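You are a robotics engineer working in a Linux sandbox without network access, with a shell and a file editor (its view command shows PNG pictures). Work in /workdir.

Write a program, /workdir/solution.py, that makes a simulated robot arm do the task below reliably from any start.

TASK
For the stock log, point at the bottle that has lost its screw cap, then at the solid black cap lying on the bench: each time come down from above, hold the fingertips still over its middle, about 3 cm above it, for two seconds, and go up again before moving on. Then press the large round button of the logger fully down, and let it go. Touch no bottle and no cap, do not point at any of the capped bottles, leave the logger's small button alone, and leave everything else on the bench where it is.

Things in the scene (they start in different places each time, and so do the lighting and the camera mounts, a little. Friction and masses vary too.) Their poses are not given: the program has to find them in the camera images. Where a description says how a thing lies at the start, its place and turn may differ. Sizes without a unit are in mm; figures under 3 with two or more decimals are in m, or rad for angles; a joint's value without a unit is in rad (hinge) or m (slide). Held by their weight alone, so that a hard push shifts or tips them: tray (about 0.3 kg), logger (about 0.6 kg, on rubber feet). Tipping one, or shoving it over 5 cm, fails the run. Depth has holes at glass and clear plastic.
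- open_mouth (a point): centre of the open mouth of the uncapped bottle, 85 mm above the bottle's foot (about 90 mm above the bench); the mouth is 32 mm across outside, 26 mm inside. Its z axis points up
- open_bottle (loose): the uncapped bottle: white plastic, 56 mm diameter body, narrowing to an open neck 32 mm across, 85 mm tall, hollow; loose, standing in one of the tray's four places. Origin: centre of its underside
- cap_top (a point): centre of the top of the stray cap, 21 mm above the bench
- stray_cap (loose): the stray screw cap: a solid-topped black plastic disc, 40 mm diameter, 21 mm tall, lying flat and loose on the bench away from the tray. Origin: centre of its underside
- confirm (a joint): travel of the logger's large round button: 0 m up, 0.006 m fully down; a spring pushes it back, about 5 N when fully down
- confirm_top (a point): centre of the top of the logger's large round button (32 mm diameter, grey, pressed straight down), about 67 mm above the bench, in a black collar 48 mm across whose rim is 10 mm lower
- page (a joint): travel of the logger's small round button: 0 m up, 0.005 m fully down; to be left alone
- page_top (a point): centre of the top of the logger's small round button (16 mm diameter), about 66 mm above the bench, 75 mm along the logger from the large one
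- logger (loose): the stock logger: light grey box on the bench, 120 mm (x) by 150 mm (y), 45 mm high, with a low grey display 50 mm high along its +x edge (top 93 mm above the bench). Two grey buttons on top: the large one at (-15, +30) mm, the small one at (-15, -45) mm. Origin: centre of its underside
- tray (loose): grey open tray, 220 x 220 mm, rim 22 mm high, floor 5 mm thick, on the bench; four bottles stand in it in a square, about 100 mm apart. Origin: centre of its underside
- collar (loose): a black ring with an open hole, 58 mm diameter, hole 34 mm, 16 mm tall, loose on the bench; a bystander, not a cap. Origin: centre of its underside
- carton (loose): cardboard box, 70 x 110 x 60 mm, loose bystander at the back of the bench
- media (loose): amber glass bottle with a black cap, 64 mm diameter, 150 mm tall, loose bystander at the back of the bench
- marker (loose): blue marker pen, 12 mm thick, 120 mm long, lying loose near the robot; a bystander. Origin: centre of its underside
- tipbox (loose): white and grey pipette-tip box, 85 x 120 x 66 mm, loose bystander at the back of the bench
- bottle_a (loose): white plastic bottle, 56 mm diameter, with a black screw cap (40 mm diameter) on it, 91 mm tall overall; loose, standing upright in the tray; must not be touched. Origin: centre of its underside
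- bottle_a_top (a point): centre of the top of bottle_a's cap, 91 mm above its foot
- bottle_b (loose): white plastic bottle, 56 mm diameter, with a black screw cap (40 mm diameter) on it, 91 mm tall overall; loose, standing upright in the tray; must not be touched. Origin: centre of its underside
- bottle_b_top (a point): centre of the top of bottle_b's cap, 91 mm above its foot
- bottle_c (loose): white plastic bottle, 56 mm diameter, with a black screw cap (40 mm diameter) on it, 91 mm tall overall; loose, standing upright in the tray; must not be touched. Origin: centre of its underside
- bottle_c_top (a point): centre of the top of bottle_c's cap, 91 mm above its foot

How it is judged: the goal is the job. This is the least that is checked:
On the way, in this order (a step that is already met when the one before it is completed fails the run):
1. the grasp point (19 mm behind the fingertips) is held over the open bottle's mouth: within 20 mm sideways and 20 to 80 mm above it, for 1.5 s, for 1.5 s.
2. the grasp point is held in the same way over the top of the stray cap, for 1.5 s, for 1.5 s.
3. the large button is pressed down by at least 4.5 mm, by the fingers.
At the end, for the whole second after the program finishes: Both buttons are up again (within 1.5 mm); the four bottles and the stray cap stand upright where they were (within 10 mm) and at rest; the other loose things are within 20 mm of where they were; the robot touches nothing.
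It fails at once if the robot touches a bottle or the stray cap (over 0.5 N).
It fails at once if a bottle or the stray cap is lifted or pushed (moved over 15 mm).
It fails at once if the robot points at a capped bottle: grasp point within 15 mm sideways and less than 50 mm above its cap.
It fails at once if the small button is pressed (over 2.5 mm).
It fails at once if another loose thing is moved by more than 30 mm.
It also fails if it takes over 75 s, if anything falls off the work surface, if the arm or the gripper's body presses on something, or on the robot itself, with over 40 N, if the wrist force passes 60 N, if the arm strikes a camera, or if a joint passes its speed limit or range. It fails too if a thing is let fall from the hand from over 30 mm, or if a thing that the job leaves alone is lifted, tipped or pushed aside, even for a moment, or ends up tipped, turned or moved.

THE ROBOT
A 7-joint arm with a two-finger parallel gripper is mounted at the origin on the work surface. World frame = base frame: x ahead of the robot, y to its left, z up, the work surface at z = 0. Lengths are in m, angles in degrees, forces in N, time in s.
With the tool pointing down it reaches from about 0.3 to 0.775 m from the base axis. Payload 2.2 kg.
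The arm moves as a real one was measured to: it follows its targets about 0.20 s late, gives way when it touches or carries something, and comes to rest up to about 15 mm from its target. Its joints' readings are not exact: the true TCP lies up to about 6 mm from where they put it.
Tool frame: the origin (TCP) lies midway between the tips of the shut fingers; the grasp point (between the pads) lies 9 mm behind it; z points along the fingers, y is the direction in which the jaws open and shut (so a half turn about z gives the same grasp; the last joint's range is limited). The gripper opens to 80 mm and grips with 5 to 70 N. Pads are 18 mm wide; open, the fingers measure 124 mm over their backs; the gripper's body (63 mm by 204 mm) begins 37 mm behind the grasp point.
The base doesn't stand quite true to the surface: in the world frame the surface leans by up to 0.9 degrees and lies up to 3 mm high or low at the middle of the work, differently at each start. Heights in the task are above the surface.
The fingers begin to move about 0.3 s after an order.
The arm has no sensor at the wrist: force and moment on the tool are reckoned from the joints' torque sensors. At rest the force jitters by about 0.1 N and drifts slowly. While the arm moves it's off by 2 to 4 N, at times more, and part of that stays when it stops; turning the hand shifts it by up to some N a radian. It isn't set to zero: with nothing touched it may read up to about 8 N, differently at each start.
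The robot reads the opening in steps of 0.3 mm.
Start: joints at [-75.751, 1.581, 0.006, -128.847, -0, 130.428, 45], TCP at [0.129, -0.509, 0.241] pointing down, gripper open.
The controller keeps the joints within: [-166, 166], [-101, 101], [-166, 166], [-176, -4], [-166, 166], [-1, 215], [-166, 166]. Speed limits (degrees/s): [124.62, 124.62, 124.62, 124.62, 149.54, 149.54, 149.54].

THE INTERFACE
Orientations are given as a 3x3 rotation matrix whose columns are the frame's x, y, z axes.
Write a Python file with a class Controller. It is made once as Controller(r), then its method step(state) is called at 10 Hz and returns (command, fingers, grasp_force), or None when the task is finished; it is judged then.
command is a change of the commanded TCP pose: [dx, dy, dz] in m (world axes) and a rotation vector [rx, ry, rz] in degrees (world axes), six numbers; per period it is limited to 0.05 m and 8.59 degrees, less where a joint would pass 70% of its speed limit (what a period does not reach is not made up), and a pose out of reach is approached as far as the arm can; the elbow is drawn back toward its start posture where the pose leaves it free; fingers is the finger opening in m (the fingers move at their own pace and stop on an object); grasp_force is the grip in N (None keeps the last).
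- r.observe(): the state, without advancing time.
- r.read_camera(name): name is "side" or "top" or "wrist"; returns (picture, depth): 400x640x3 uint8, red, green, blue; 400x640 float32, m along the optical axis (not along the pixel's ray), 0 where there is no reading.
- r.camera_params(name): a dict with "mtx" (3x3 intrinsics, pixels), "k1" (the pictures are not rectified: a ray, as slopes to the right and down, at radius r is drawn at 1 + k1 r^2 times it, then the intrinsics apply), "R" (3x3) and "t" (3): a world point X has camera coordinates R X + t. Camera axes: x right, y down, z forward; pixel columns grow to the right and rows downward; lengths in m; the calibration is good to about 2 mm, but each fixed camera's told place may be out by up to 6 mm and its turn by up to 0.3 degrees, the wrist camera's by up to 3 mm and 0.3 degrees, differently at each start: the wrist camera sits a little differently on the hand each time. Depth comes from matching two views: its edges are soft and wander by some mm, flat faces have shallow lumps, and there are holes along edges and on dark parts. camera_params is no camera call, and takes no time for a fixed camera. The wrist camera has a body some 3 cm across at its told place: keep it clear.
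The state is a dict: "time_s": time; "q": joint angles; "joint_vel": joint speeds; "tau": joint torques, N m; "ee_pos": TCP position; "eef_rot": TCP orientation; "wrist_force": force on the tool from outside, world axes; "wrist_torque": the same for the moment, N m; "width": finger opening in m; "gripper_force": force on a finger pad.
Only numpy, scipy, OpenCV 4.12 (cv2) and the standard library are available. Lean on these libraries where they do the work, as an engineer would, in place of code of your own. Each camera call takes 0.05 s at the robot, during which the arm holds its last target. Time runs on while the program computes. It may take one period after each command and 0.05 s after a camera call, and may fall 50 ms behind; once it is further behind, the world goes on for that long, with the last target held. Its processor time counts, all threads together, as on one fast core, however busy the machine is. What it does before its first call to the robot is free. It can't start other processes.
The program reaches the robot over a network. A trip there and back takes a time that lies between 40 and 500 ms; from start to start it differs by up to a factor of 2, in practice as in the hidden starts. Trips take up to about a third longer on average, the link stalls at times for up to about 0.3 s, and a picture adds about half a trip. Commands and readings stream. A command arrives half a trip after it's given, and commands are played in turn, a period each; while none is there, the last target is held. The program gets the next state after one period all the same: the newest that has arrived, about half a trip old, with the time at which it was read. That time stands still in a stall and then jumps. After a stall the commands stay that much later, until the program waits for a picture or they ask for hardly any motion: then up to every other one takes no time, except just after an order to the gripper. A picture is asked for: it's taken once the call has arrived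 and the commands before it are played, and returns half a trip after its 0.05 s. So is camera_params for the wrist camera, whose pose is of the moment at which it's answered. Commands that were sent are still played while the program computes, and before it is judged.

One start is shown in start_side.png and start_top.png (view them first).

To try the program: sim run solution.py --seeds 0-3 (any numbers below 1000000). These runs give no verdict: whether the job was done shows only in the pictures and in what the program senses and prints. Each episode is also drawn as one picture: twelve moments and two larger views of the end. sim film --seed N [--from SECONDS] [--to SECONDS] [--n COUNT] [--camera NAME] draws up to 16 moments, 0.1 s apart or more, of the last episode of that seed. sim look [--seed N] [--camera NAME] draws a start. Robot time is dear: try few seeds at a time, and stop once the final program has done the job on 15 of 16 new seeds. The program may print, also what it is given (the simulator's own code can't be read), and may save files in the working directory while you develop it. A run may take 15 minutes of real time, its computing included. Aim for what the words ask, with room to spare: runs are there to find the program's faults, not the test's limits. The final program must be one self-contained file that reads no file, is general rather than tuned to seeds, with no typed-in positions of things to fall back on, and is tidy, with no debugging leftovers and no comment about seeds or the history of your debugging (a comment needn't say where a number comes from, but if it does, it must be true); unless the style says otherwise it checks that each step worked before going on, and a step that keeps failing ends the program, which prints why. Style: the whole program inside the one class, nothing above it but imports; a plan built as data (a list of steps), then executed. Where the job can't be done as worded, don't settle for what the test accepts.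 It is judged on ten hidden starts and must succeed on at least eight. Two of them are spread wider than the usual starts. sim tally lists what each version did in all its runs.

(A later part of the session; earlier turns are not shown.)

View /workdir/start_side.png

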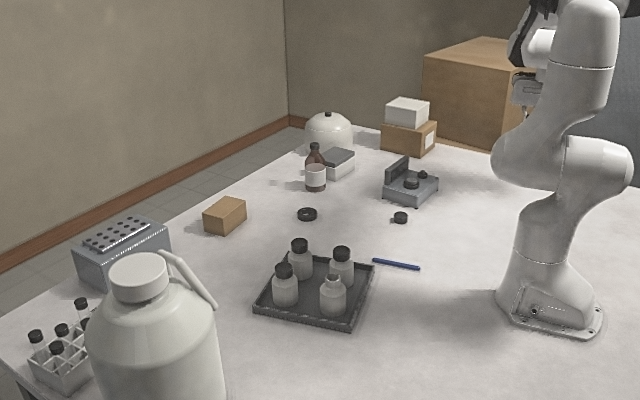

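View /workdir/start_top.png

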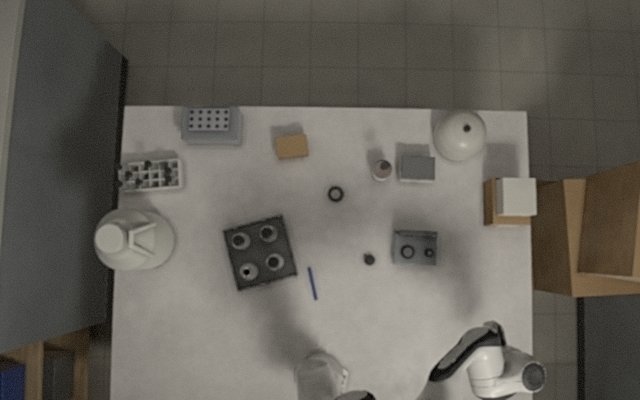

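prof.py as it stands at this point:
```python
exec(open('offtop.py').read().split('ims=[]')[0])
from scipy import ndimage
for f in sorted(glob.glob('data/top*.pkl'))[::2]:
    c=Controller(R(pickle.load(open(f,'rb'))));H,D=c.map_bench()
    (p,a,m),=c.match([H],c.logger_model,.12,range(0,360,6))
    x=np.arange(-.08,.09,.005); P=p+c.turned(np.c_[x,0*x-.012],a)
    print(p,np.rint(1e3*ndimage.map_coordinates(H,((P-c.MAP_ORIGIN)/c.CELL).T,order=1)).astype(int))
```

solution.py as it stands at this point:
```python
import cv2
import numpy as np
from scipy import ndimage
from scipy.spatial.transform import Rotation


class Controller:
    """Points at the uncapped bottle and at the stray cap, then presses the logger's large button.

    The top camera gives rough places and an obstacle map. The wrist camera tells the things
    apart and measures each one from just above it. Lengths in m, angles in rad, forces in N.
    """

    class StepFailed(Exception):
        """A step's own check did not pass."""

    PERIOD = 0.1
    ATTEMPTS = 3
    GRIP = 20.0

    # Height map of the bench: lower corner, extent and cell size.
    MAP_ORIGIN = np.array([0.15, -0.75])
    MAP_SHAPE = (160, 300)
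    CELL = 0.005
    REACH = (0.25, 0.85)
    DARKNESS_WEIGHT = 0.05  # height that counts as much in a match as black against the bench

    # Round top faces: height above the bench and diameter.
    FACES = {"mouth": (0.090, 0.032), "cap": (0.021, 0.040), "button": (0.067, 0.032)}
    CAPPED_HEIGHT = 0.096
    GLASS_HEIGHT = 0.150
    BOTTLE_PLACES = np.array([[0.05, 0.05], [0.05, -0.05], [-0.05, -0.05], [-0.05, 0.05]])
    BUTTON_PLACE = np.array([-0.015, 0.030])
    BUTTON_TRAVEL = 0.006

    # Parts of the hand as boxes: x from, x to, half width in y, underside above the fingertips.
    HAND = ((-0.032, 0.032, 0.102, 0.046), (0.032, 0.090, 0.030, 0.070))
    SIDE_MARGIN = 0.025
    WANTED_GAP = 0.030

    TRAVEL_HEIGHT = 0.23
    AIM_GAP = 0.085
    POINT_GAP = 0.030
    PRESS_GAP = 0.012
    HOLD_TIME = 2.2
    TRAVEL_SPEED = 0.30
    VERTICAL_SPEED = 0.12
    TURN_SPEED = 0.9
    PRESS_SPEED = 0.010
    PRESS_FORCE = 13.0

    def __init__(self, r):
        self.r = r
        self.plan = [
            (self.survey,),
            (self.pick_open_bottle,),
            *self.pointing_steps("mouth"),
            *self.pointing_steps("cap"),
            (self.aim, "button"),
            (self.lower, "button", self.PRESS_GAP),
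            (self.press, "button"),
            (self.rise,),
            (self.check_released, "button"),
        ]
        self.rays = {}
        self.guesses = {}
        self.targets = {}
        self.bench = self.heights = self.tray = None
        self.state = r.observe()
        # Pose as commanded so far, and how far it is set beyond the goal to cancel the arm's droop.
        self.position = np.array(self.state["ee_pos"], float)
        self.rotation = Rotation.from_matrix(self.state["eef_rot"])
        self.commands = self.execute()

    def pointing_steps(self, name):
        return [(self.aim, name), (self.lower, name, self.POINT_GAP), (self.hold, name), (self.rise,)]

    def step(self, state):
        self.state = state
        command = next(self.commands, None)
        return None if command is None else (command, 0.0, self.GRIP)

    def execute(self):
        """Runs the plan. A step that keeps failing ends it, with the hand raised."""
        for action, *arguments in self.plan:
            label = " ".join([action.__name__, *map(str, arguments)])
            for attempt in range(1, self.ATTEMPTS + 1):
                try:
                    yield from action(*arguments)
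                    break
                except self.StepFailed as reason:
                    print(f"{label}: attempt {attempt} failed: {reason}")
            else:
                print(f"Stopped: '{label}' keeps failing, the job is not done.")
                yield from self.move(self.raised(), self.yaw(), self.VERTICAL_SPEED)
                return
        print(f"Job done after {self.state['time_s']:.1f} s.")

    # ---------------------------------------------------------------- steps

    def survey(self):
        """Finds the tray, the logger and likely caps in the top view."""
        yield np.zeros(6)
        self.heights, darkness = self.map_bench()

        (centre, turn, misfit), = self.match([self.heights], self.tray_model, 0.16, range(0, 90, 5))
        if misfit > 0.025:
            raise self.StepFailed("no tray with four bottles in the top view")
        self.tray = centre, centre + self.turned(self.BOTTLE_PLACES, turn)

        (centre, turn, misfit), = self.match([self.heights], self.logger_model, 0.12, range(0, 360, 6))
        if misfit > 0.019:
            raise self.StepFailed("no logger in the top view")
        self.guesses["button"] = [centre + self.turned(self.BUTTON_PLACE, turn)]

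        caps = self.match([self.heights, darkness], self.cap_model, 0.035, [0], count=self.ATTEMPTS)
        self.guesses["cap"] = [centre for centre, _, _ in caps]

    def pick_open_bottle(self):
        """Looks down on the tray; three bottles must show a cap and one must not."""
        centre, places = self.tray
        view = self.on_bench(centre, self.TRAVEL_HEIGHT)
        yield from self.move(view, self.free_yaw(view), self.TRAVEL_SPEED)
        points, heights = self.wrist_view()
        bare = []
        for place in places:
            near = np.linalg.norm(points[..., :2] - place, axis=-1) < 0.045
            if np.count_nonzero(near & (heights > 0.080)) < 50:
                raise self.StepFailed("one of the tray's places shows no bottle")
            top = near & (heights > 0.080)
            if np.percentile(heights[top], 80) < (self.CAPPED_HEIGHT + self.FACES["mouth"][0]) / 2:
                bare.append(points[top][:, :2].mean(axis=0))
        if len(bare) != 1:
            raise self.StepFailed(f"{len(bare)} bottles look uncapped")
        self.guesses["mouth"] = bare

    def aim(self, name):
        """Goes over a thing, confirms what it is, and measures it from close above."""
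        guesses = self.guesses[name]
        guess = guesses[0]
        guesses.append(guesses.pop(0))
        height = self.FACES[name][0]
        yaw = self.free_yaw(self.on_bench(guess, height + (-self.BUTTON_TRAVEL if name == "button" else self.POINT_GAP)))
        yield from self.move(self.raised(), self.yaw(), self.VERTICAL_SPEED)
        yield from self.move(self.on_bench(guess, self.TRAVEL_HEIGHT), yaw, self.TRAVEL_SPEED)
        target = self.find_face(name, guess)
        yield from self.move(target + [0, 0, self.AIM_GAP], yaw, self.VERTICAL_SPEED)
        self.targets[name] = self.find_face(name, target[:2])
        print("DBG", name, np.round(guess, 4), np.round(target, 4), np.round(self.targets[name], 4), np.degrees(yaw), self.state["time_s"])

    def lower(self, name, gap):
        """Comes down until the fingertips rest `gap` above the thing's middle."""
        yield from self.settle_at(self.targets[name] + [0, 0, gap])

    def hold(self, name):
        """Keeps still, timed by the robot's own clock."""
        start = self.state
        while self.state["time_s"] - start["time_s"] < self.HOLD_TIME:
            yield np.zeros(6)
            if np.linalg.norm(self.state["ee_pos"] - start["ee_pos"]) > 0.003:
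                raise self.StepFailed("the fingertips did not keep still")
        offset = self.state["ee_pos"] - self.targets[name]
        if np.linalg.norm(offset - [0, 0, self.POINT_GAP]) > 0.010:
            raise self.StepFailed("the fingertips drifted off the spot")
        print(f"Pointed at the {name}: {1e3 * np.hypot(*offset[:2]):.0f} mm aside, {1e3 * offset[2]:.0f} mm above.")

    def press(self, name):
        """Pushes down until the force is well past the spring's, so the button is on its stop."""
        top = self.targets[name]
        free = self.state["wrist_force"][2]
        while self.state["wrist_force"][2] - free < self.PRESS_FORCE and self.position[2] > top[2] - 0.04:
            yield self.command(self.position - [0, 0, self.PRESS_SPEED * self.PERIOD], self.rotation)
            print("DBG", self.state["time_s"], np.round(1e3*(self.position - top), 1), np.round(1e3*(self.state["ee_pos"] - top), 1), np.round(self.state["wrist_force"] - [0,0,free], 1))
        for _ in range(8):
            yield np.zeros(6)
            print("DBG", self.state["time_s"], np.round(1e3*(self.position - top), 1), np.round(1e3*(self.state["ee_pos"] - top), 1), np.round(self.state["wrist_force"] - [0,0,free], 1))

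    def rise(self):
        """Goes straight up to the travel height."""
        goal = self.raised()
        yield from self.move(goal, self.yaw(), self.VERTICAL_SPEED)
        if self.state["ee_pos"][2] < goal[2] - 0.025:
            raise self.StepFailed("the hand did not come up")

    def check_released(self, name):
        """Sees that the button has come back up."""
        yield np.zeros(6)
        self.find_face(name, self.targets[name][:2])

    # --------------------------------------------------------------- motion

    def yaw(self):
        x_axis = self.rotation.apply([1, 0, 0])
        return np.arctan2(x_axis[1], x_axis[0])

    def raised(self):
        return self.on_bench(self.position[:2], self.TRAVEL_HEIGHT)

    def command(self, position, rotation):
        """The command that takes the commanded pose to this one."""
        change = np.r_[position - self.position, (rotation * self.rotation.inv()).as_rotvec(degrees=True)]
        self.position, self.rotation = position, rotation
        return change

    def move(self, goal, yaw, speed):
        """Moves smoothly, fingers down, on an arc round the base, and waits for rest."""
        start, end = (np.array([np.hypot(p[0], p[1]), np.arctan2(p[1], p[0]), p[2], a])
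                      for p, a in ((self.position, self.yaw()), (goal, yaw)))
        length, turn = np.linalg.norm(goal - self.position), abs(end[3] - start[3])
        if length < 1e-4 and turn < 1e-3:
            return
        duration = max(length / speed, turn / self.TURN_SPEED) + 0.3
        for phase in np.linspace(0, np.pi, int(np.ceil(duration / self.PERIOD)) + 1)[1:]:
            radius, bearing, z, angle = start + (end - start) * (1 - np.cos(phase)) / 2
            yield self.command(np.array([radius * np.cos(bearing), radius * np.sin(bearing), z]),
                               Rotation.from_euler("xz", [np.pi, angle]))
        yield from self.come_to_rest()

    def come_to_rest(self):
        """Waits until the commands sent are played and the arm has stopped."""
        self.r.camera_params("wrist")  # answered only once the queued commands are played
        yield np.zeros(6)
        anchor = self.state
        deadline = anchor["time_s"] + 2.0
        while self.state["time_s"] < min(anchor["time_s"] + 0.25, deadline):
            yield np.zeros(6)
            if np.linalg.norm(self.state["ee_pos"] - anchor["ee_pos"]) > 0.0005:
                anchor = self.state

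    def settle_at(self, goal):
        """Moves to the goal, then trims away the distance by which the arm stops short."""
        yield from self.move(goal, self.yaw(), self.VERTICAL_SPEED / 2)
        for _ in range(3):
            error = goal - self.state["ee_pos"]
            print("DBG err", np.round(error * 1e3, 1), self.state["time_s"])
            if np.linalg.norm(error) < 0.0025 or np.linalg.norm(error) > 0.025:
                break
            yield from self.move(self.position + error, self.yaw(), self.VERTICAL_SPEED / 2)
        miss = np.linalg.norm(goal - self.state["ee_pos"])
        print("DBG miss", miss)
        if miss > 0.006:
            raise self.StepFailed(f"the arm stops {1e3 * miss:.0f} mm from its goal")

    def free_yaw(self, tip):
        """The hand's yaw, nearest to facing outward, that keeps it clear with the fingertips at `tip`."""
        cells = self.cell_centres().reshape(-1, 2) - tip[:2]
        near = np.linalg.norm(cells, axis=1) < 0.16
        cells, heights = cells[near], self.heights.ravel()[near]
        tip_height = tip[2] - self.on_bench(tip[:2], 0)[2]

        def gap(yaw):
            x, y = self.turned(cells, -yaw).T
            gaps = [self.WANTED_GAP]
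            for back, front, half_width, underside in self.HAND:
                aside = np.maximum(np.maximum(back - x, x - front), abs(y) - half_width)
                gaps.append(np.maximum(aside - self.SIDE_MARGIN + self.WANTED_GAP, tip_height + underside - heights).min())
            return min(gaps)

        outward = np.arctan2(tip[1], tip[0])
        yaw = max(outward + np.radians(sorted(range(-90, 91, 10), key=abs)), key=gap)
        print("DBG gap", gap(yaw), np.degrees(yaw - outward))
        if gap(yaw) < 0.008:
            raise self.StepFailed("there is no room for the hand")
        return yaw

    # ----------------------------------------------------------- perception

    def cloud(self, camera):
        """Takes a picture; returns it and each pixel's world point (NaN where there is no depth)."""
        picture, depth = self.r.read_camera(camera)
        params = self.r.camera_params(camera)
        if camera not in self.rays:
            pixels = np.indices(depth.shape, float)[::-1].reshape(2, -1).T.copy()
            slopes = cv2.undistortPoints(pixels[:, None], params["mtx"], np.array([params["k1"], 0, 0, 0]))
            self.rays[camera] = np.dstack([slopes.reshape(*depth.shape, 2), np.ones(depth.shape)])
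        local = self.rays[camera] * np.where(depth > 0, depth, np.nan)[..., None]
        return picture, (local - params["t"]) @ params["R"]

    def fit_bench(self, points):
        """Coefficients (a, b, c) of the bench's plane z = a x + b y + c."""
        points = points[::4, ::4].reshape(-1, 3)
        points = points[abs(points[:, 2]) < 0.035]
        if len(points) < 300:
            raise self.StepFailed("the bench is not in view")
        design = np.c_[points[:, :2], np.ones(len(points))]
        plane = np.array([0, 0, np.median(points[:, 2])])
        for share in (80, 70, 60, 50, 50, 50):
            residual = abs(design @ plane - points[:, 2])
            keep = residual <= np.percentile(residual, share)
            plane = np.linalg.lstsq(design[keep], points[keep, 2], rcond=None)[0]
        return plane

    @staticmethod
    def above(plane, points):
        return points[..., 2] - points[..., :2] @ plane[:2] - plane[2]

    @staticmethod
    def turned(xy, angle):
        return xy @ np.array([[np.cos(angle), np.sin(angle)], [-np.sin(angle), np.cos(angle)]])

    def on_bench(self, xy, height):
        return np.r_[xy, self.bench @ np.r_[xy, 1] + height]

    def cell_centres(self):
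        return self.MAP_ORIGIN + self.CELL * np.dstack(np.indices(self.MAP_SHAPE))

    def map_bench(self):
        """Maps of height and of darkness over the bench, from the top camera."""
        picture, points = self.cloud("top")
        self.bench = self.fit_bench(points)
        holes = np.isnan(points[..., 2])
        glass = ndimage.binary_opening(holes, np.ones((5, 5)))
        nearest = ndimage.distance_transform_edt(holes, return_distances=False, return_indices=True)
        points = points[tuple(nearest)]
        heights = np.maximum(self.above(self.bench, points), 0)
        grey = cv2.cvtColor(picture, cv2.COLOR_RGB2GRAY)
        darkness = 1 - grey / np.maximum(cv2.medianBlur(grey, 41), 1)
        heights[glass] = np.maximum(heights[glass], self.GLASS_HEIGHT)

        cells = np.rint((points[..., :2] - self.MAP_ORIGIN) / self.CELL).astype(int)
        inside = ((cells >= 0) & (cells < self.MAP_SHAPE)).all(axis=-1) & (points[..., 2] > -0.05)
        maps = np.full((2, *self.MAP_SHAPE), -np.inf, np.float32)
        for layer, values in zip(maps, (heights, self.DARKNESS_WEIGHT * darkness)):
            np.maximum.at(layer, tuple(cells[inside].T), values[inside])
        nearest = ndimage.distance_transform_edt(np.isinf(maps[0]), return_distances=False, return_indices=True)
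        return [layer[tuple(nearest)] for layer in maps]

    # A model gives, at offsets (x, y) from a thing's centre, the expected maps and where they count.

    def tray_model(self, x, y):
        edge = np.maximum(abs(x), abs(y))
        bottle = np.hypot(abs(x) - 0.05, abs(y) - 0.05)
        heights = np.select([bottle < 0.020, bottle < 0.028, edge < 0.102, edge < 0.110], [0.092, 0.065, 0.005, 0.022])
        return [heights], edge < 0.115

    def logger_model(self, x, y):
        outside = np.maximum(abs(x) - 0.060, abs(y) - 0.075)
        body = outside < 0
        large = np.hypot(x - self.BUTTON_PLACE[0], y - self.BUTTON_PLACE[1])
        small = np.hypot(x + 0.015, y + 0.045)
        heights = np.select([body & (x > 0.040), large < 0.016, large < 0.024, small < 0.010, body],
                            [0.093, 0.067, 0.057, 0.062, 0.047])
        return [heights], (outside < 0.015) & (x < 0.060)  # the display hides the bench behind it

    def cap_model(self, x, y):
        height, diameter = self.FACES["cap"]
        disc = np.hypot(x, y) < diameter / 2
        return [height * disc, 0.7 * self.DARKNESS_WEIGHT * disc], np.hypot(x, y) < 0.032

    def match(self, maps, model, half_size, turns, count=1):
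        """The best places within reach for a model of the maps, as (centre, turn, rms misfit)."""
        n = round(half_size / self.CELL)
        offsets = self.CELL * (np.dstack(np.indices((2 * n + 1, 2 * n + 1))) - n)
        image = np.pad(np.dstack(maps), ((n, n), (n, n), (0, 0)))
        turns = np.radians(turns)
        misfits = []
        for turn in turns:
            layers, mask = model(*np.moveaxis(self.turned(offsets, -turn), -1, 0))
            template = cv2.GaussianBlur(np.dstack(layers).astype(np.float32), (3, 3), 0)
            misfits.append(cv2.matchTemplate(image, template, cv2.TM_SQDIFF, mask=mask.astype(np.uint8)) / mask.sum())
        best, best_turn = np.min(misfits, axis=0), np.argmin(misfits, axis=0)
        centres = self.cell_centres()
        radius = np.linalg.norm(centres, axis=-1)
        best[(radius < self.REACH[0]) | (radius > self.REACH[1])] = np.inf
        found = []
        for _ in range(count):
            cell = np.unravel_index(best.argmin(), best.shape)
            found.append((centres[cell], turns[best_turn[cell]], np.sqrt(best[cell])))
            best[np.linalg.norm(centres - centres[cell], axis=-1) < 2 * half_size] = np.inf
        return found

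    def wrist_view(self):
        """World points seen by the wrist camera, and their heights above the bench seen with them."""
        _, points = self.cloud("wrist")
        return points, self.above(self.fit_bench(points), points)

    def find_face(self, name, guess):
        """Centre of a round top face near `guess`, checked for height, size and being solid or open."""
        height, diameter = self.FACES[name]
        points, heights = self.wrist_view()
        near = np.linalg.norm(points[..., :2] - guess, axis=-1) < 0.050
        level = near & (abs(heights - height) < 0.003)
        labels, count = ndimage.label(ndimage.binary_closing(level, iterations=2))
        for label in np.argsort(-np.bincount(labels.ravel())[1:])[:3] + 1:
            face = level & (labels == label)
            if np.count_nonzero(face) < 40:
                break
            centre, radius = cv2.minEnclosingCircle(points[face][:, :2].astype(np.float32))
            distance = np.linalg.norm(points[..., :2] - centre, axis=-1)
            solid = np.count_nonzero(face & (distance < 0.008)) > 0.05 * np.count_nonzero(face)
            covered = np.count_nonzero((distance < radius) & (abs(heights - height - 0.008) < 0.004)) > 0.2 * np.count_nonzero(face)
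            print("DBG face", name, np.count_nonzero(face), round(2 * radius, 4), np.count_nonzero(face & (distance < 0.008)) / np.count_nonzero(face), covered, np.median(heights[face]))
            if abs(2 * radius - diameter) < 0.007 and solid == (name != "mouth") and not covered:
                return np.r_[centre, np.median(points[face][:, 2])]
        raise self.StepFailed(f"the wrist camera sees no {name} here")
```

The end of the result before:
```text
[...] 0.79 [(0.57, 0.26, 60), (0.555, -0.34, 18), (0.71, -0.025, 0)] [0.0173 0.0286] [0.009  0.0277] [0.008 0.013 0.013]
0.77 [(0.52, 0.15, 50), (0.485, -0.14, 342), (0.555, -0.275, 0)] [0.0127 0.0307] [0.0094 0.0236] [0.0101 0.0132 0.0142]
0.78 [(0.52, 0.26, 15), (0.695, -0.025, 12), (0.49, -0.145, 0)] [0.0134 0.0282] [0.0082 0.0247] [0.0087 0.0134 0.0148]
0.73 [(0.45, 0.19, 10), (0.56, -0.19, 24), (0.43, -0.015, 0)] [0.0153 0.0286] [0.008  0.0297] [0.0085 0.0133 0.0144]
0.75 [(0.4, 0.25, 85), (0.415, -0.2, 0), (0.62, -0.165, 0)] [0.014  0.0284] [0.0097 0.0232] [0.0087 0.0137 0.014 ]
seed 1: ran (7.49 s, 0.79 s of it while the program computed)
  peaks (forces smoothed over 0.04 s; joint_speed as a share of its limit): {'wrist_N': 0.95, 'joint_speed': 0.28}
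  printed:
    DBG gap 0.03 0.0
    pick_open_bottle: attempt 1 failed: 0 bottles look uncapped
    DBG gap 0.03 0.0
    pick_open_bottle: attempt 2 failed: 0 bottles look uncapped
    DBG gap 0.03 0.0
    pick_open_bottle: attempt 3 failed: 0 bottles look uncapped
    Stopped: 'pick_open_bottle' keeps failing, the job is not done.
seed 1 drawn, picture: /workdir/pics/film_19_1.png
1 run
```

```bash
cd /workdir; python3 - <<'E'
s=open('solution.py').read()
s=s.replace('''            if np.count_nonzero(near & (heights > 0.080)) < 50:
                raise self.StepFailed("one of the tray's places shows no bottle")
            top = near & (heights > 0.080)
''','''            top = near & (heights > 0.080) & (heights < 0.110)
            if np.count_nonzero(top) < 50:
                raise self.StepFailed("one of the tray's places shows no bottle")
            print("DBG bottle", np.percentile(heights[top], 80))
''')
open('solution.py','w').write(s)
E
cat > tail.py <<'E'

import pickle, time
Base = Controller
class Controller(Base):
    def __init__(s, r):
        s.shots=[]; super().__init__(r)
    def cloud(s, cam):
        pic, pts = super().cloud(cam); s.shots.append((cam, pic, pts.astype('f4'), s.state)); return pic, pts
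    def hold(s, name):
        yield from super().hold(name)
        s.cloud('wrist')
    def execute(s):
        yield from super().execute()
        f='data/run%d.pkl'%(time.time()*10%1e7); print(f); pickle.dump(s.shots, open(f,'wb'))
E
cat solution.py tail.py > dev.py; sim run dev.py --seeds 1
```

```text
seed 1: ran (47.1 s, 0.82 s of it while the program computed)
  peaks (forces smoothed over 0.04 s; joint_speed as a share of its limit): {'wrist_N': 14.13, 'joint_speed': 0.32}
  printed:
    DBG gap 0.03 0.0
    DBG bottle 0.09006695741355447
    DBG bottle 0.09654387700581371
    DBG bottle 0.09623996038408769
    DBG bottle 0.09670033281797523
    DBG gap 0.03 0.0
    DBG face mouth 294 0.0321 0.0 False 0.08925121885718067
    DBG face mouth 539 0.0327 0.0 False 0.08953276442325218
    DBG mouth [0.4871 0.2599] [0.4894 0.2578 0.0918] [0.4886 0.2573 0.092 ] 28.08442969202776 9.1083
    DBG err [ 0.1  1.2 -0.5] 11.3083
    DBG miss 0.0013240732913094302
    Pointed at the mouth: 2 mm aside, 30 mm above.
    DBG gap 0.03 0.0
    DBG face cap 963 0.0384 0.19106957424714435 False 0.020937815959090455
    DBG face cap 2357 0.0396 0.1824352991090369 False 0.020981602029824558
    DBG cap [ 0.445 -0.08 ] [ 0.4551 -0.0911  0.0243] [ 0.4532 -0.0903  0.0241] -10.191501850027686 21.05
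    DBG err [ 5.4 -0.9 -1.2] 23.5
    DBG err [-0.2 -0.1 -0.1] 24.6083
    DBG miss 0.00027359409404205035
    Pointed at the cap: 1 mm aside, 30 mm above.
    DBG gap 0.02740319614488547 40.0
    DBG face button 926 0.0325 0.2634989200863931 False 0.06749015165647697
    DBG face button 1583 0.0327 0.26784586228679724 False 0.06754445880944177
    DBG button [ 0.4719 -0.3617] [ 0.4824 -0.3749  0.071 ] [ 0.4822 -0.375   0.0709] 2.530950357639079 34.3917
    DBG err [ 3.4 -4.7 -0.6] 36.8917
    DBG err [ 0.1 -0.7 -0.4] 38.0
    DBG miss 0.0008644002103348434
    DBG 38.1 [ 3.4 -4.7 10.4] [-0.1  0.7 12.5] [1.6 0.9 0.1]
    DBG 38.2 [ 3.4 -4.7  9.4] [-0.1  0.8 12.5] [1.7 1.  0. ]
    DBG 38.3083 [ 3.4 -4.7  8.4] [-0.1  0.8 12.3] [ 2.3  0.4 -0.2]
    DBG 38.4083 [ 3.4 -4.7  7.4] [-0.3  0.9 11.7] [ 2.2 -0.5  0. ]
    DBG 38.5083 [ 3.4 -4.7  6.4] [-0.5  1.1 10.8] [2.  0.1 0.5]
    DBG 38.6083 [ 3.4 -4.7  5.4] [-0.6  1.3  9.8] [2.1 0.6 0.5]
    DBG 38.7 [ 3.4 -4.7  4.4] [-0.7  1.4  8.9] [1.9 0.7 1.2]
    DBG 38.8083 [ 3.4 -4.7  3.4] [-0.7  1.4  7.9] [2.2 0.8 1.1]
    DBG 38.9083 [ 3.4 -4.7  2.4] [-0.8  1.4  6.9] [2.2 0.4 1. ]
    DBG 39.0083 [ 3.4 -4.7  1.4] [-0.7  1.4  5.9] [2.  0.2 1.1]
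    DBG 39.1083 [ 3.4 -4.7  0.4] [-0.7  1.4  4.9] [2.  0.9 1.5]
    DBG 39.2 [ 3.4 -4.7 -0.6] [-0.7  1.4  4. ] [1.8 0.8 1.1]
    DBG 39.3083 [ 3.4 -4.7 -1.6] [-0.7  1.4  2.9] [1.9 0.7 0.8]
    DBG 39.4 [ 3.4 -4.7 -2.6] [-0.7  1.4  2. ] [1.5 0.2 0.9]
    DBG 39.5083 [ 3.4 -4.7 -3.6] [-0.7  1.4  1. ] [1.4 0.4 1. ]
    DBG 39.6083 [ 3.4 -4.7 -4.6] [-0.6  1.4  0.1] [1.6 1.2 2.2]
    DBG 39.7083 [ 3.4 -4.7 -5.6] [-0.7  1.4 -0. ] [1.1 1.2 2.6]
    DBG 39.8 [ 3.4 -4.7 -6.6] [-0.7  1.4 -0.1] [1.2 1.4 2.5]
    DBG 39.85 [ 3.4 -4.7 -7.6] [-0.7  1.5 -0.2] [0.7 1.1 2.4]
    DBG 40.0083 [ 3.4 -4.7 -8.6] [-0.7  1.4 -1.1] [0.8 1.1 2.6]
    DBG 40.1083 [ 3.4 -4.7 -9.6] [-0.7  1.4 -1.7] [1.  1.  3.2]
    DBG 40.2083 [  3.4  -4.7 -10.6] [-0.7  1.4 -2.2] [0.3 1.2 4. ]
    DBG 40.3 [  3.4  -4.7 -11.6] [-0.7  1.4 -2.6] [0.1 1.2 3.6]
    DBG 40.4083 [  3.4  -4.7 -12.6] [-0.7  1.4 -3.2] [-0.2  1.7  4.3]
    DBG 40.5 [  3.4  -4.7 -13.6] [-0.7  1.4 -3.7] [0.1 1.6 4.6]
    DBG 40.6083 [  3.4  -4.7 -14.6] [-0.7  1.4 -4.2] [0.6 1.7 5. ]
    DBG 40.7 [  3.4  -4.7 -15.6] [-0.7  1.4 -4.7] [0.6 1.6 5.2]
    DBG 40.8 [  3.4  -4.7 -16.6] [-0.7  1.4 -5.2] [0.5 2.1 5.1]
    DBG 40.9083 [  3.4  -4.7 -17.6] [-0.7  1.4 -5.7] [1.  2.1 5.9]
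    DBG 41.0083 [  3.4  -4.7 -18.6] [-0.7  1.4 -5.9] [0.1 2.4 7.5]
    DBG 41.1083 [  3.4  -4.7 -19.6] [-0.7  1.4 -5.9] [0.  2.4 7.4]
    DBG 41.2083 [  3.4  -4.7 -20.6] [-0.7  1.4 -6. ] [0.1 2.4 8. ]
    DBG 41.3 [  3.4  -4.7 -21.6] [-0.7  1.4 -6. ] [0.1 2.6 8.5]
    DBG 41.4 [  3.4  -4.7 -22.6] [-0.7  1.4 -6. ] [-0.3  2.7  9.1]
    DBG 41.5 [  3.4  -4.7 -23.6] [-0.7  1.4 -6. ] [-0.6  3.   9.9]
    DBG 41.6083 [  3.4  -4.7 -24.6] [-0.7  1.4 -6.1] [-0.9  3.2 10.5]
    DBG 41.7083 [  3.4  -4.7 -25.6] [-0.7  1.4 -6.1] [-1.1  3.3 11.1]
    DBG 41.8 [  3.4  -4.7 -26.6] [-0.7  1.4 -6.1] [-1.4  3.4 11.9]
    DBG 41.9083 [  3.4  -4.7 -27.6] [-0.7  1.4 -6.2] [-1.7  3.6 12.5]
    DBG 42.0083 [  3.4  -4.7 -28.6] [-0.7  1.4 -6.2] [-1.7  3.9 13. ]
    DBG 42.1 [  3.4  -4.7 -28.6] [-0.7  1.4 -6.2] [-2.   4.  13.6]
    DBG 42.2083 [  3.4  -4.7 -28.6] [-0.7  1.4 -6.2] [-2.2  4.2 14.3]
    DBG 42.3 [  3.4  -4.7 -28.6] [-0.7  1.4 -6.2] [-2.2  4.2 14.2]
    DBG 42.4083 [  3.4  -4.7 -28.6] [-0.7  1.4 -6.2] [-2.3  4.2 14.3]
    DBG 42.5 [  3.4  -4.7 -28.6] [-0.7  1.4 -6.2] [-2.3  4.2 14.2]
    DBG 42.6083 [  3.4  -4.7 -28.6] [-0.7  1.4 -6.2] [-2.3  4.2 14.3]
    DBG 42.7083 [  3.4  -4.7 -28.6] [-0.7  1.4 -6.2] [-2.4  4.2 14.2]
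    DBG 42.8083 [  3.4  -4.7 -28.6] [-0.7  1.4 -6.3] [-2.3  4.  14.1]
    DBG face button 871 0.0319 0.2709529276693456 False 0.06759624267398925
    Job done after 45.4 s.
    data/run2238513.pkl
seed 1 drawn, picture: /workdir/pics/film_20_1.png
1 run
```

View /workdir/pics/film_20_1.png

```bash
cd /workdir; cat > v2.py <<'E'
import pickle,sys,cv2,numpy as np
sh=pickle.load(open(sys.argv[1],'rb'))[1:]
a=[s[1][...,::-1] for s in sh]
while len(a)%3: a.append(a[0]*0)
cv2.imwrite('m.png',np.vstack([np.hstack(a[i:i+3]) for i in range(0,len(a),3)]))
E
python3 v2.py data/run2238513.pkl
```

View /workdir/m.png

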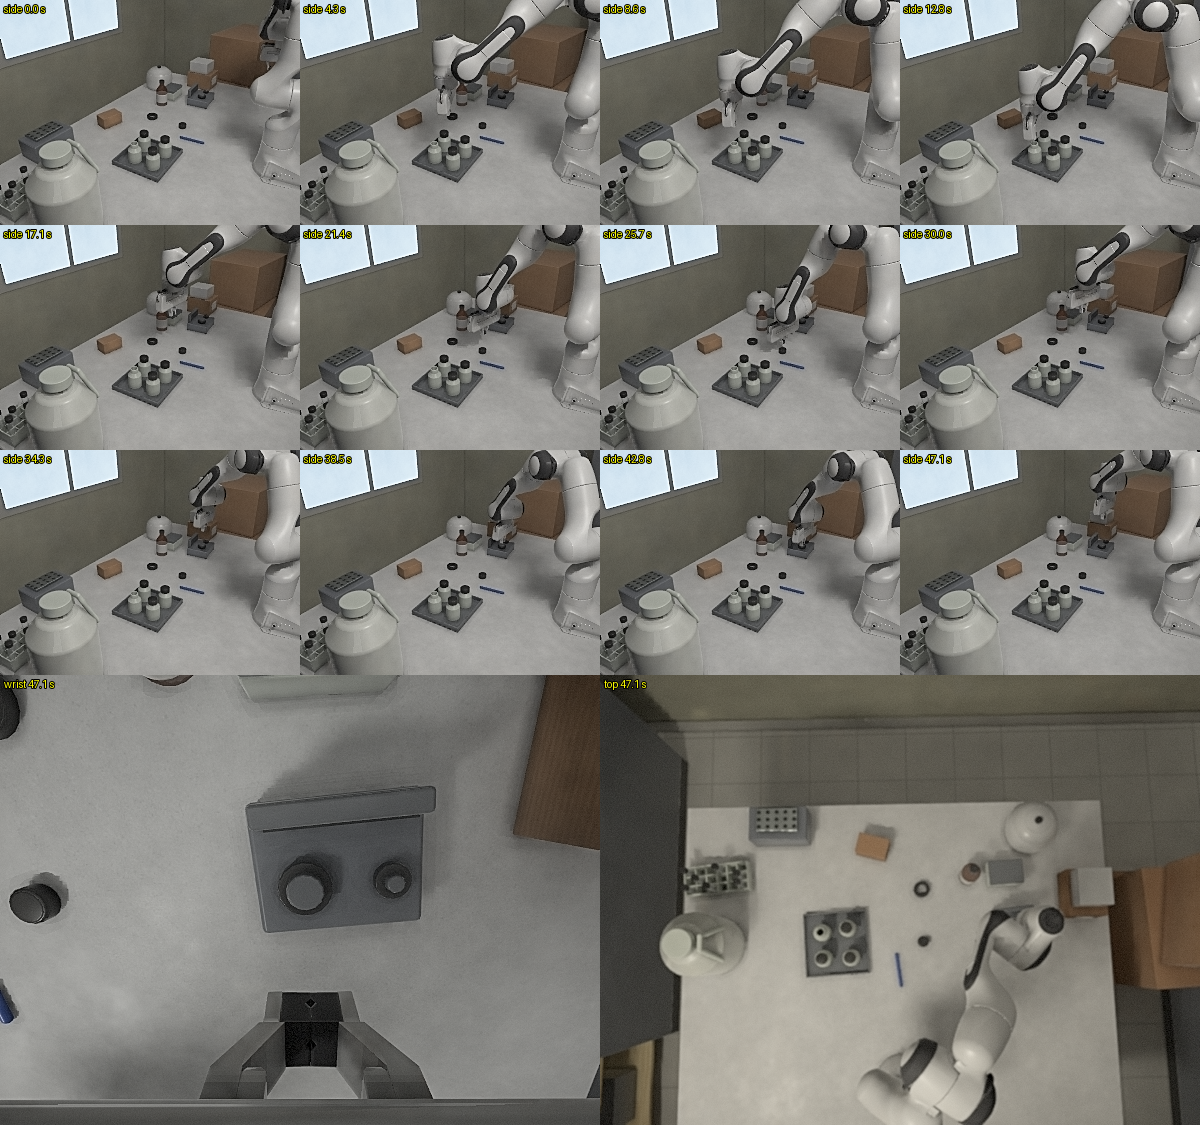

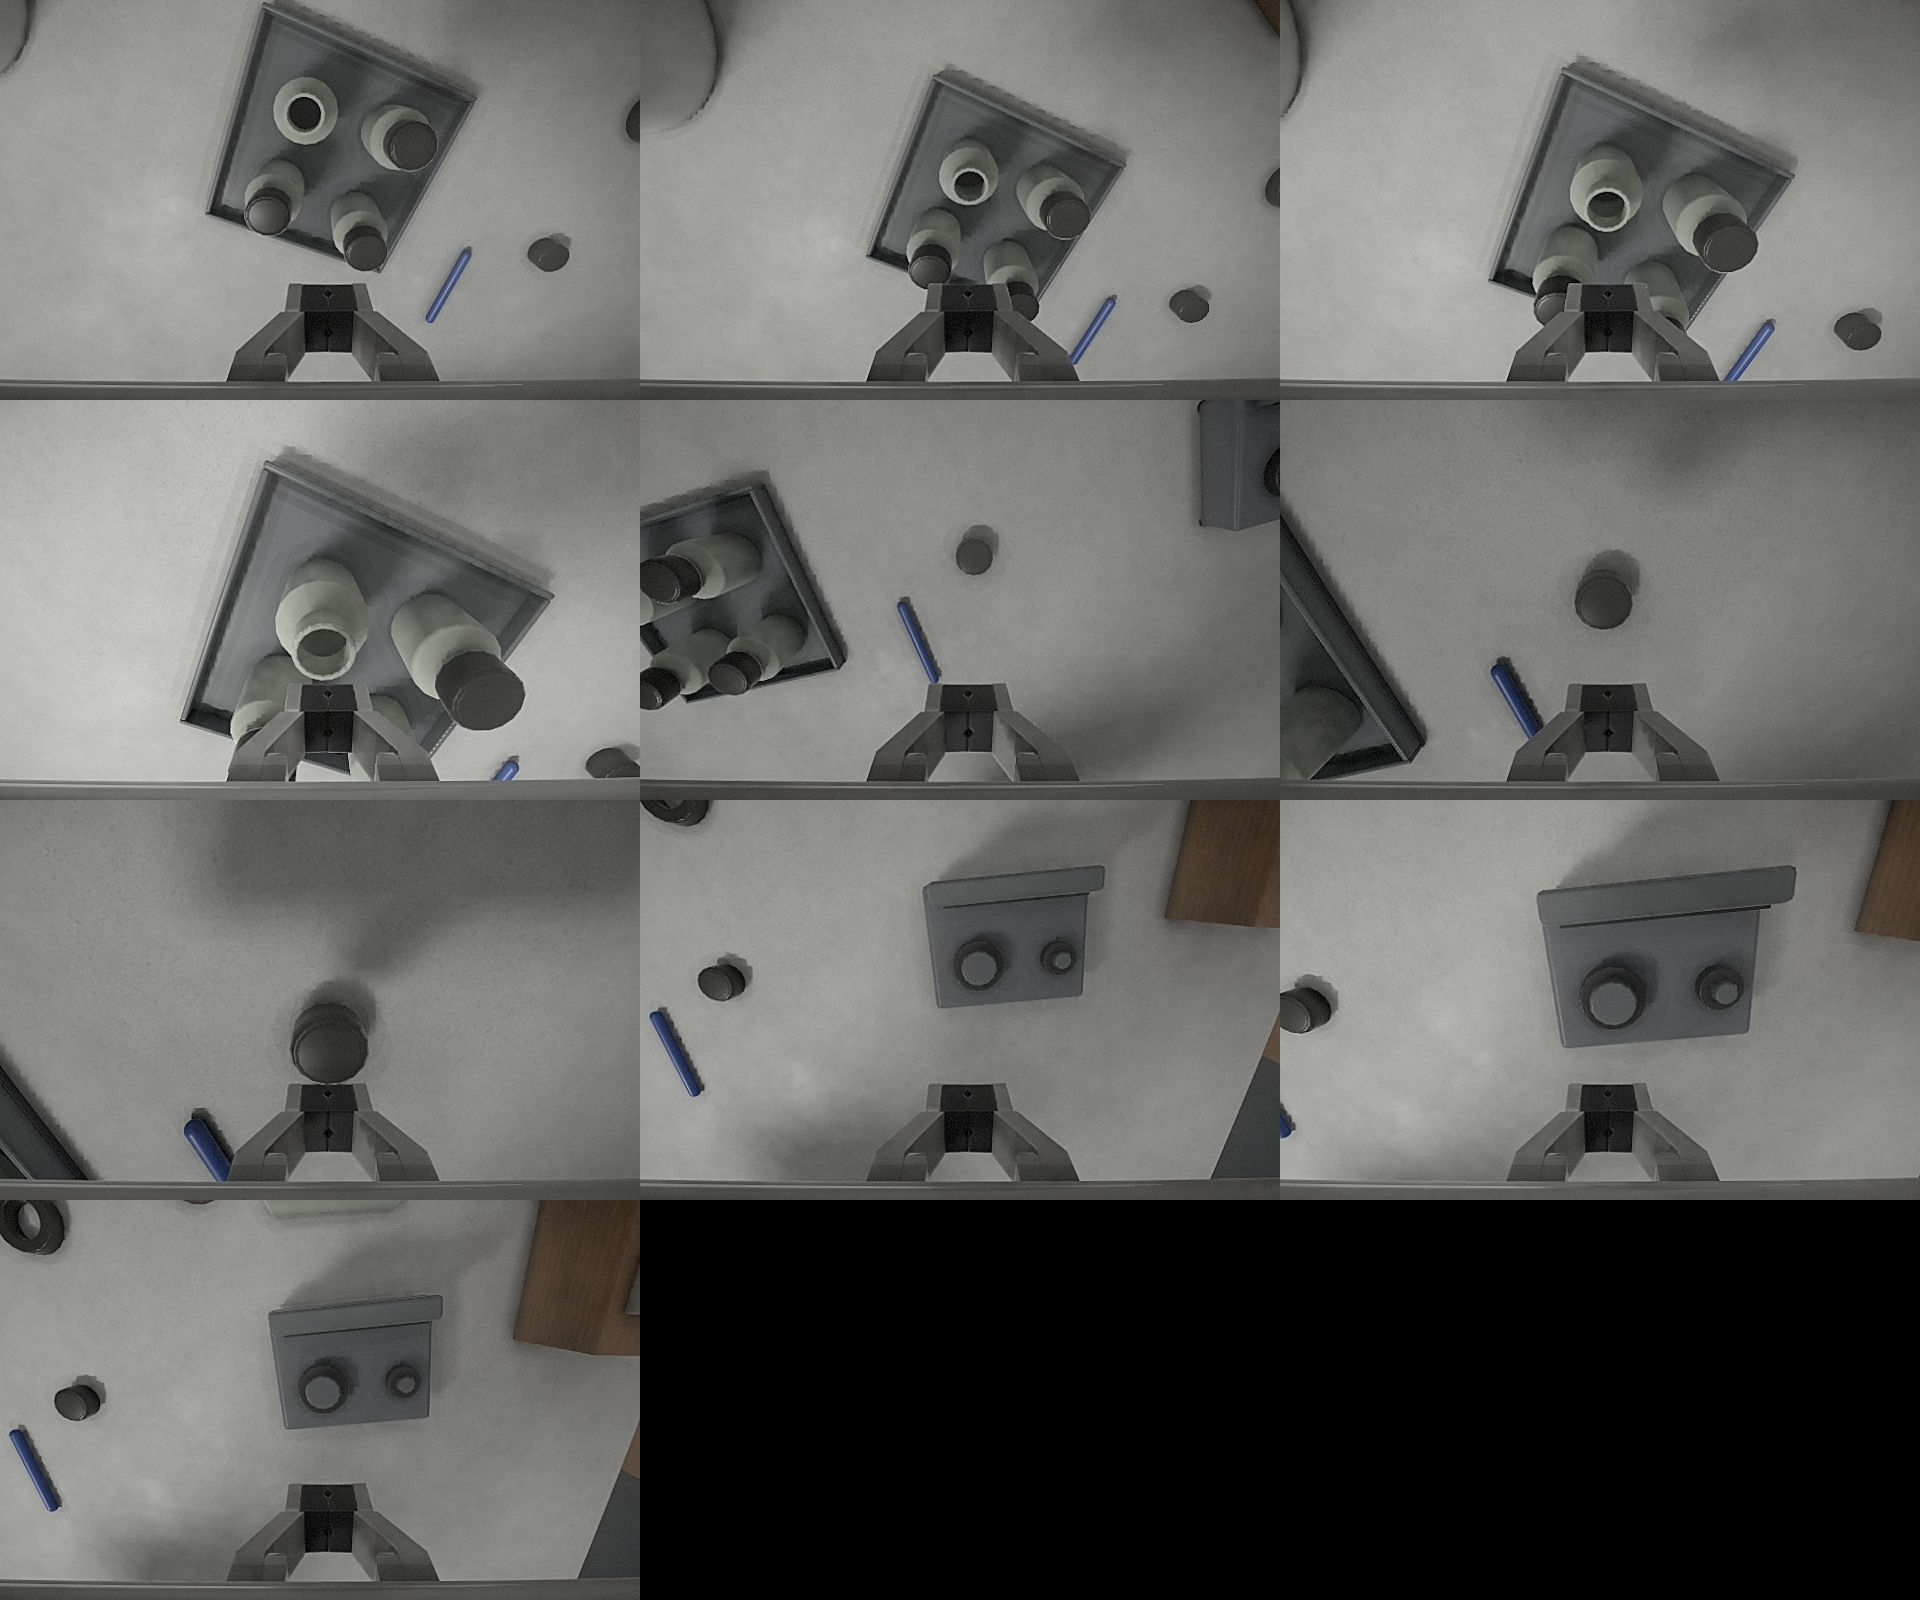

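```bash
cd /workdir; cat > prof.py <<'E'
exec(open('offtop.py').read().split('ims=[]')[0])
for f in sorted(glob.glob('data/top*.pkl'))[::3]:
    c=Controller(R(pickle.load(open(f,'rb'))));H,D=c.map_bench(); C=c.cell_centres()
    print([(h,C[(H>h)&(C[...,1]>.3)&(C[...,0]<.6)&(C[...,0]>.3)][:,1].min().round(3).item()) for h in (.12,.2,.25,.28,.32)], H.max(),[(h,C[(H>h)&(C[...,1]<-.45)&(C[...,0]>.35)][:,1].max().round(3).item()) for h in (.12,.16)])
E
python3 prof.py
python3 - <<'E'
s=open('solution.py').read()
a=s.index("    def lower("); b=s.index("    def rise(")
s=s[:a]+'''    def lower(self, name, gap):
        """Comes down until the fingertips are about `gap` above the thing."""
        goal = self.targets[name] + [0, 0, gap]
        yield from self.nudge(goal - self.state["ee_pos"])
        self.require_at(goal, 0.015)

    def hold(self, name):
        """Centres the fingertips and keeps them still, timed by the robot's own clock."""
        goal = self.targets[name] + [0, 0, self.POINT_GAP]
        yield from self.trim(goal)
        start = self.state
        while self.state["time_s"] - start["time_s"] < self.HOLD_TIME:
            yield np.zeros(6)
            if np.linalg.norm(self.state["ee_pos"] - start["ee_pos"]) > 0.003:
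                raise self.StepFailed("the fingertips did not keep still")
        offset = 1e3 * (self.state["ee_pos"] - self.targets[name])
        print(f"Pointed at the {name}: {np.hypot(*offset[:2]):.0f} mm aside, {offset[2]:.0f} mm above.")

    def press(self, name):
        """Pushes until the button stops giving way under a force well past its spring's."""
        top = self.targets[name]
        yield from self.trim(top + [0, 0, self.PRESS_GAP])
        start, free_force = self.position, self.state["wrist_force"][2]
        history = []
        while True:
            yield self.command(self.position - [0, 0, self.PRESS_SPEED * self.PERIOD], self.rotation)
            now = self.state["time_s"]
            force = self.state["wrist_force"][2] - free_force
            depth = top[2] - self.state["ee_pos"][2]
            history.append((now, depth))
            on_stop = force > self.PRESS_FORCE and depth - np.interp(now - 0.4, *zip(*history)) < 0.0007
            if on_stop or force > 2 * self.PRESS_FORCE or depth > 0.013 or start[2] - self.position[2] > 0.08:
                break
        print("DBG press", np.round(1e3*(self.position - top), 1), np.round(1e3*(self.state["ee_pos"] - top), 1), np.round(self.state["wrist_force"], 1), [round(1e3*float(d),1) for _, d in history])
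        if not on_stop or abs(depth - self.BUTTON_TRAVEL) > 0.005:
            yield from self.nudge(start - self.position)
            raise self.StepFailed(f"the button's stop was not felt ({force:.0f} N, {1e3 * depth:.1f} mm down)")
        print(f"Pressed the {name} to its stop: {force:.0f} N, {1e3 * depth:.1f} mm down.")

'''+s[b:]
a=s.index("    def settle_at("); b=s.index("    def free_yaw(")
s=s[:a]+'''    def nudge(self, change):
        yield from self.move(self.position + change, self.yaw(), self.FINE_SPEED)

    def trim(self, goal):
        """Works off the distance by which the arm has come to rest beside its goal."""
        self.require_at(goal, 0.025)
        for _ in range(3):
            error = goal - self.state["ee_pos"]
            print("DBG err", np.round(error * 1e3, 1), self.state["time_s"])
            if np.linalg.norm(error) < 0.0025:
                break
            yield from self.nudge(error)
        self.require_at(goal, 0.006)

    def require_at(self, goal, tolerance):
        miss = np.linalg.norm(goal - self.state["ee_pos"])
        if miss > tolerance:
            raise self.StepFailed(f"the arm rests {1e3 * miss:.0f} mm from its goal")

'''+s[b:]
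s=s.replace("    TURN_SPEED","    FINE_SPEED = 0.06\n    TURN_SPEED").replace("PRESS_SPEED = 0.010","PRESS_SPEED = 0.012")
s=s.replace("# Pose as commanded so far, and how far it is set beyond the goal to cancel the arm's droop.","# The pose as commanded so far; the arm itself rests some mm from it.")
open('solution.py','w').write(s)
E
cat solution.py tail.py > dev.py; sim run dev.py --seeds 14; sim run dev.py --seeds 21;  sim run dev.py --seeds 23
```

```text
seed 14: ran (46.68 s, 0.72 s of it while the program computed)
  peaks (forces smoothed over 0.04 s; joint_speed as a share of its limit): {'wrist_N': 16.28, 'joint_speed': 0.3}
  printed:
    DBG gap 0.03 0.0
    DBG bottle 0.09669745759041437
    DBG bottle 0.09673685987764138
    DBG bottle 0.09647532900365634
    DBG bottle 0.08927271842447035
    DBG gap 0.03 0.0
    DBG face mouth 301 0.0322 0.0 False 0.0892592599834047
    DBG face mouth 530 0.0327 0.0 False 0.08955537533825444
    DBG mouth [0.4803 0.3587] [0.48   0.3605 0.0879] [0.4788 0.3599 0.0882] 36.75102934071693 10.6333
    DBG err [ 0.1 -0.2 -1.7] 12.775
    Pointed at the mouth: 0 mm aside, 32 mm above.
    DBG gap 0.03 0.0
    DBG face cap 948 0.0389 0.18565400843881857 False 0.021161071600815554
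    DBG face cap 2369 0.0396 0.17644575770367243 False 0.021052355576495506
    DBG cap [ 0.485 -0.11 ] [ 0.4928 -0.1168  0.0223] [ 0.4907 -0.1151  0.0222] -12.778733188406036 22.725
    DBG err [ 1.3 -0.7 -2.2] 25.1583
    DBG err [ 0.1 -0.6 -0.4] 26.4667
    Pointed at the cap: 1 mm aside, 30 mm above.
    DBG gap 0.02765294221295478 20.0
    DBG face button 898 0.0324 0.26057906458797325 False 0.0676398105224165
    DBG face button 1583 0.0329 0.26468730259001894 False 0.06760166080915941
    DBG button [ 0.575 -0.175] [ 0.5878 -0.1809  0.0702] [ 0.5865 -0.1798  0.0701] 3.07248693585296 35.8
    DBG err [ 0.5  0.5 -1.5] 38.5417
    DBG press [  5.   -4.4 -31.9] [-1.  -0.4 -6. ] [-1.7  4.7 12.7] [-13.5, -13.5, -13.3, -12.9, -11.9, -10.7, -9.2, -7.8, -6.7, -5.5, -4.4, -3.2, -2.0, -0.8, -0.1, -0.0, 0.3, 0.9, 1.6, 2.3, 2.8, 3.5, 4.0, 4.7, 5.3, 5.7, 5.7, 5.7, 5.8, 5.8, 5.8, 5.9, 5.9, 5.9, 6.0, 6.0, 6.0]
    Pressed the button to its stop: 14 N, 6.0 mm down.
    DBG face button 852 0.0325 0.2687793427230047 False 0.06764026634206344
    Job done after 45.0 s.
    data/run2239468.pkl
seed 14 drawn, picture: /workdir/pics/film_21_14.png
1 run
seed 21: ran (49.15 s, 1.11 s of it while the program computed)
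  peaks (forces smoothed over 0.04 s; joint_speed as a share of its limit): {'wrist_N': 17.57, 'joint_speed': 0.29}
  printed:
    DBG gap 0.03 0.0
    DBG bottle 0.09696377939288944
    DBG bottle 0.09683792241005607
    DBG bottle 0.09664108251645293
    DBG bottle 0.08901185678065268
    DBG gap 0.03 0.0
    DBG face mouth 307 0.0323 0.0 False 0.089536060326356
    DBG face mouth 558 0.0331 0.0 False 0.08968167575187766
    DBG mouth [0.5136 0.2451] [0.5124 0.2468 0.0914] [0.5113 0.2475 0.0918] 25.51096739856624 11.3667
    DBG err [-0.   0.2 -1.5] 13.7333
    Pointed at the mouth: 0 mm aside, 31 mm above.
    DBG gap 0.03 0.0
    DBG face cap 896 0.039 0.18303571428571427 False 0.02089989707862728
    DBG face cap 2172 0.0396 0.17495395948434622 False 0.0209912474021081
    DBG cap [ 0.71  -0.025] [ 0.7129 -0.0331  0.0228] [ 0.7111 -0.034   0.023 ] -2.0166238746230993 23.675
    DBG err [ 4.   0.1 -1. ] 26.0333
    DBG err [ 0.1  0.1 -0.8] 27.2333
    Pointed at the cap: 0 mm aside, 31 mm above.
    DBG gap 0.027516128873102737 40.0
    DBG face button 864 0.0324 0.2638888888888889 False 0.06765630429803071
    DBG face button 1583 0.0326 0.2634238787113076 False 0.06766821431464129
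    DBG button [ 0.5315 -0.3161] [ 0.5312 -0.3259  0.0735] [ 0.5303 -0.3251  0.0736] 9.25669540774218 37.8917
    DBG err [ 0.4 -0.5 -1.6] 40.55
    DBG press [ -0.2  -2.4 -33.7] [-0.9  0.9 -5.8] [-9.4  5.8 13.8] [-13.6, -13.6, -13.6, -13.6, -13.2, -12.3, -11.2, -9.7, -8.4, -7.3, -5.9, -4.8, -3.6, -2.4, -1.2, -0.4, -0.3, -0.1, 0.5, 1.2, 2.0, 2.6, 3.2, 3.8, 4.4, 5.0, 5.5, 5.5, 5.5, 5.5, 5.5, 5.6, 5.6, 5.7, 5.7, 5.7, 5.8, 5.8, 5.8]
    Pressed the button to its stop: 13 N, 5.8 mm down.
    DBG face button 866 0.0323 0.2690531177829099 False 0.06761126588475225
    Job done after 47.2 s.
    data/run2239917.pkl
seed 21 drawn, picture: /workdir/pics/film_22_21.png
1 run
seed 23: ran (48.48 s, 0.39 s of it while the program computed)
  peaks (forces smoothed over 0.04 s; joint_speed as a share of its limit): {'wrist_N': 15.95, 'joint_speed': 0.35}
  printed:
    DBG gap 0.03 0.0
    DBG bottle 0.096250370995668
    DBG bottle 0.09646369351295545
    DBG bottle 0.09627726696563753
    DBG bottle 0.08882541193983776
    DBG gap 0.03 0.0
    DBG face mouth 272 0.0316 0.0 False 0.08913776720962902
    DBG face mouth 506 0.0321 0.0 False 0.08927352989179689
    DBG mouth [0.4602 0.1508] [0.4593 0.1528 0.0944] [0.4586 0.1524 0.0944] 18.137821260434265 9.5083
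    DBG err [ 0.  -0.7 -1.1] 11.925
    Pointed at the mouth: 0 mm aside, 31 mm above.
    DBG gap 0.02378565137386965 -70.0
    DBG face cap 973 0.0392 0.18602261048304214 False 0.020925094714487738
    DBG face cap 2347 0.0394 0.17895185342991052 False 0.020917829682541578
    DBG cap [ 0.555 -0.275] [ 0.5674 -0.2729  0.0305] [ 0.5658 -0.2719  0.0301] -96.35820810630067 24.2083
    DBG err [ 2.1 -0.8 -2.1] 26.7917
    DBG err [ 0.2 -0.1 -0.2] 27.8667
    Pointed at the cap: 0 mm aside, 30 mm above.
    DBG gap 0.02500593047088419 -9.999999999999998
    DBG face button 890 0.0326 0.26741573033707866 False 0.067293615700772
    DBG face button 1544 0.0325 0.27266839378238344 False 0.06734364491643582
    DBG button [ 0.48   -0.1068] [ 0.4847 -0.1063  0.0748] [ 0.4842 -0.1063  0.0746] -22.547614195256937 37.7167
    DBG err [ 1.  -0.6 -1.3] 40.475
    DBG press [  1.2  -1.6 -29.2] [-1.9  0.5 -8.6] [-13.8   7.3  12.6] [-13.3, -13.3, -13.3, -13.2, -12.6, -11.7, -10.3, -9.1, -7.8, -6.6, -5.4, -4.1, -2.9, -1.8, -0.6, 0.7, 1.8, 2.5, 2.9, 3.3, 3.8, 4.6, 5.3, 6.0, 6.7, 7.3, 8.0, 8.4, 8.4, 8.4, 8.5, 8.5, 8.5, 8.6, 8.6]
    Pressed the button to its stop: 13 N, 8.6 mm down.
    DBG face button 880 0.0321 0.275 False 0.06726502104064999
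    Job done after 46.7 s.
    data/run2240330.pkl
seed 23 drawn, picture: /workdir/pics/film_23_23.png
1 run
Traceback (most recent call last):
  File "/workdir/prof.py", line 4, in <module>
    print([(h,C[(H>h)&(C[...,1]>.3)&(C[...,0]<.6)&(C[...,0]>.3)][:,1].min().round(3).item()) for h in (.12,.2,.25,.28,.32)], H.max(),[(h,C[(H>h)&(C[...,1]<-.45)&(C[...,0]>.35)][:,1].max().round(3).item()) for h in (.12,.16)])
              ~~~~~~~~~~~~~~~~~~~~~~~~~~~~~~~~~~~~~~~~~~~~~~~~~~~~~~~~~~~^^
ValueError: zero-size array to reduction operation minimum which has no identity
```

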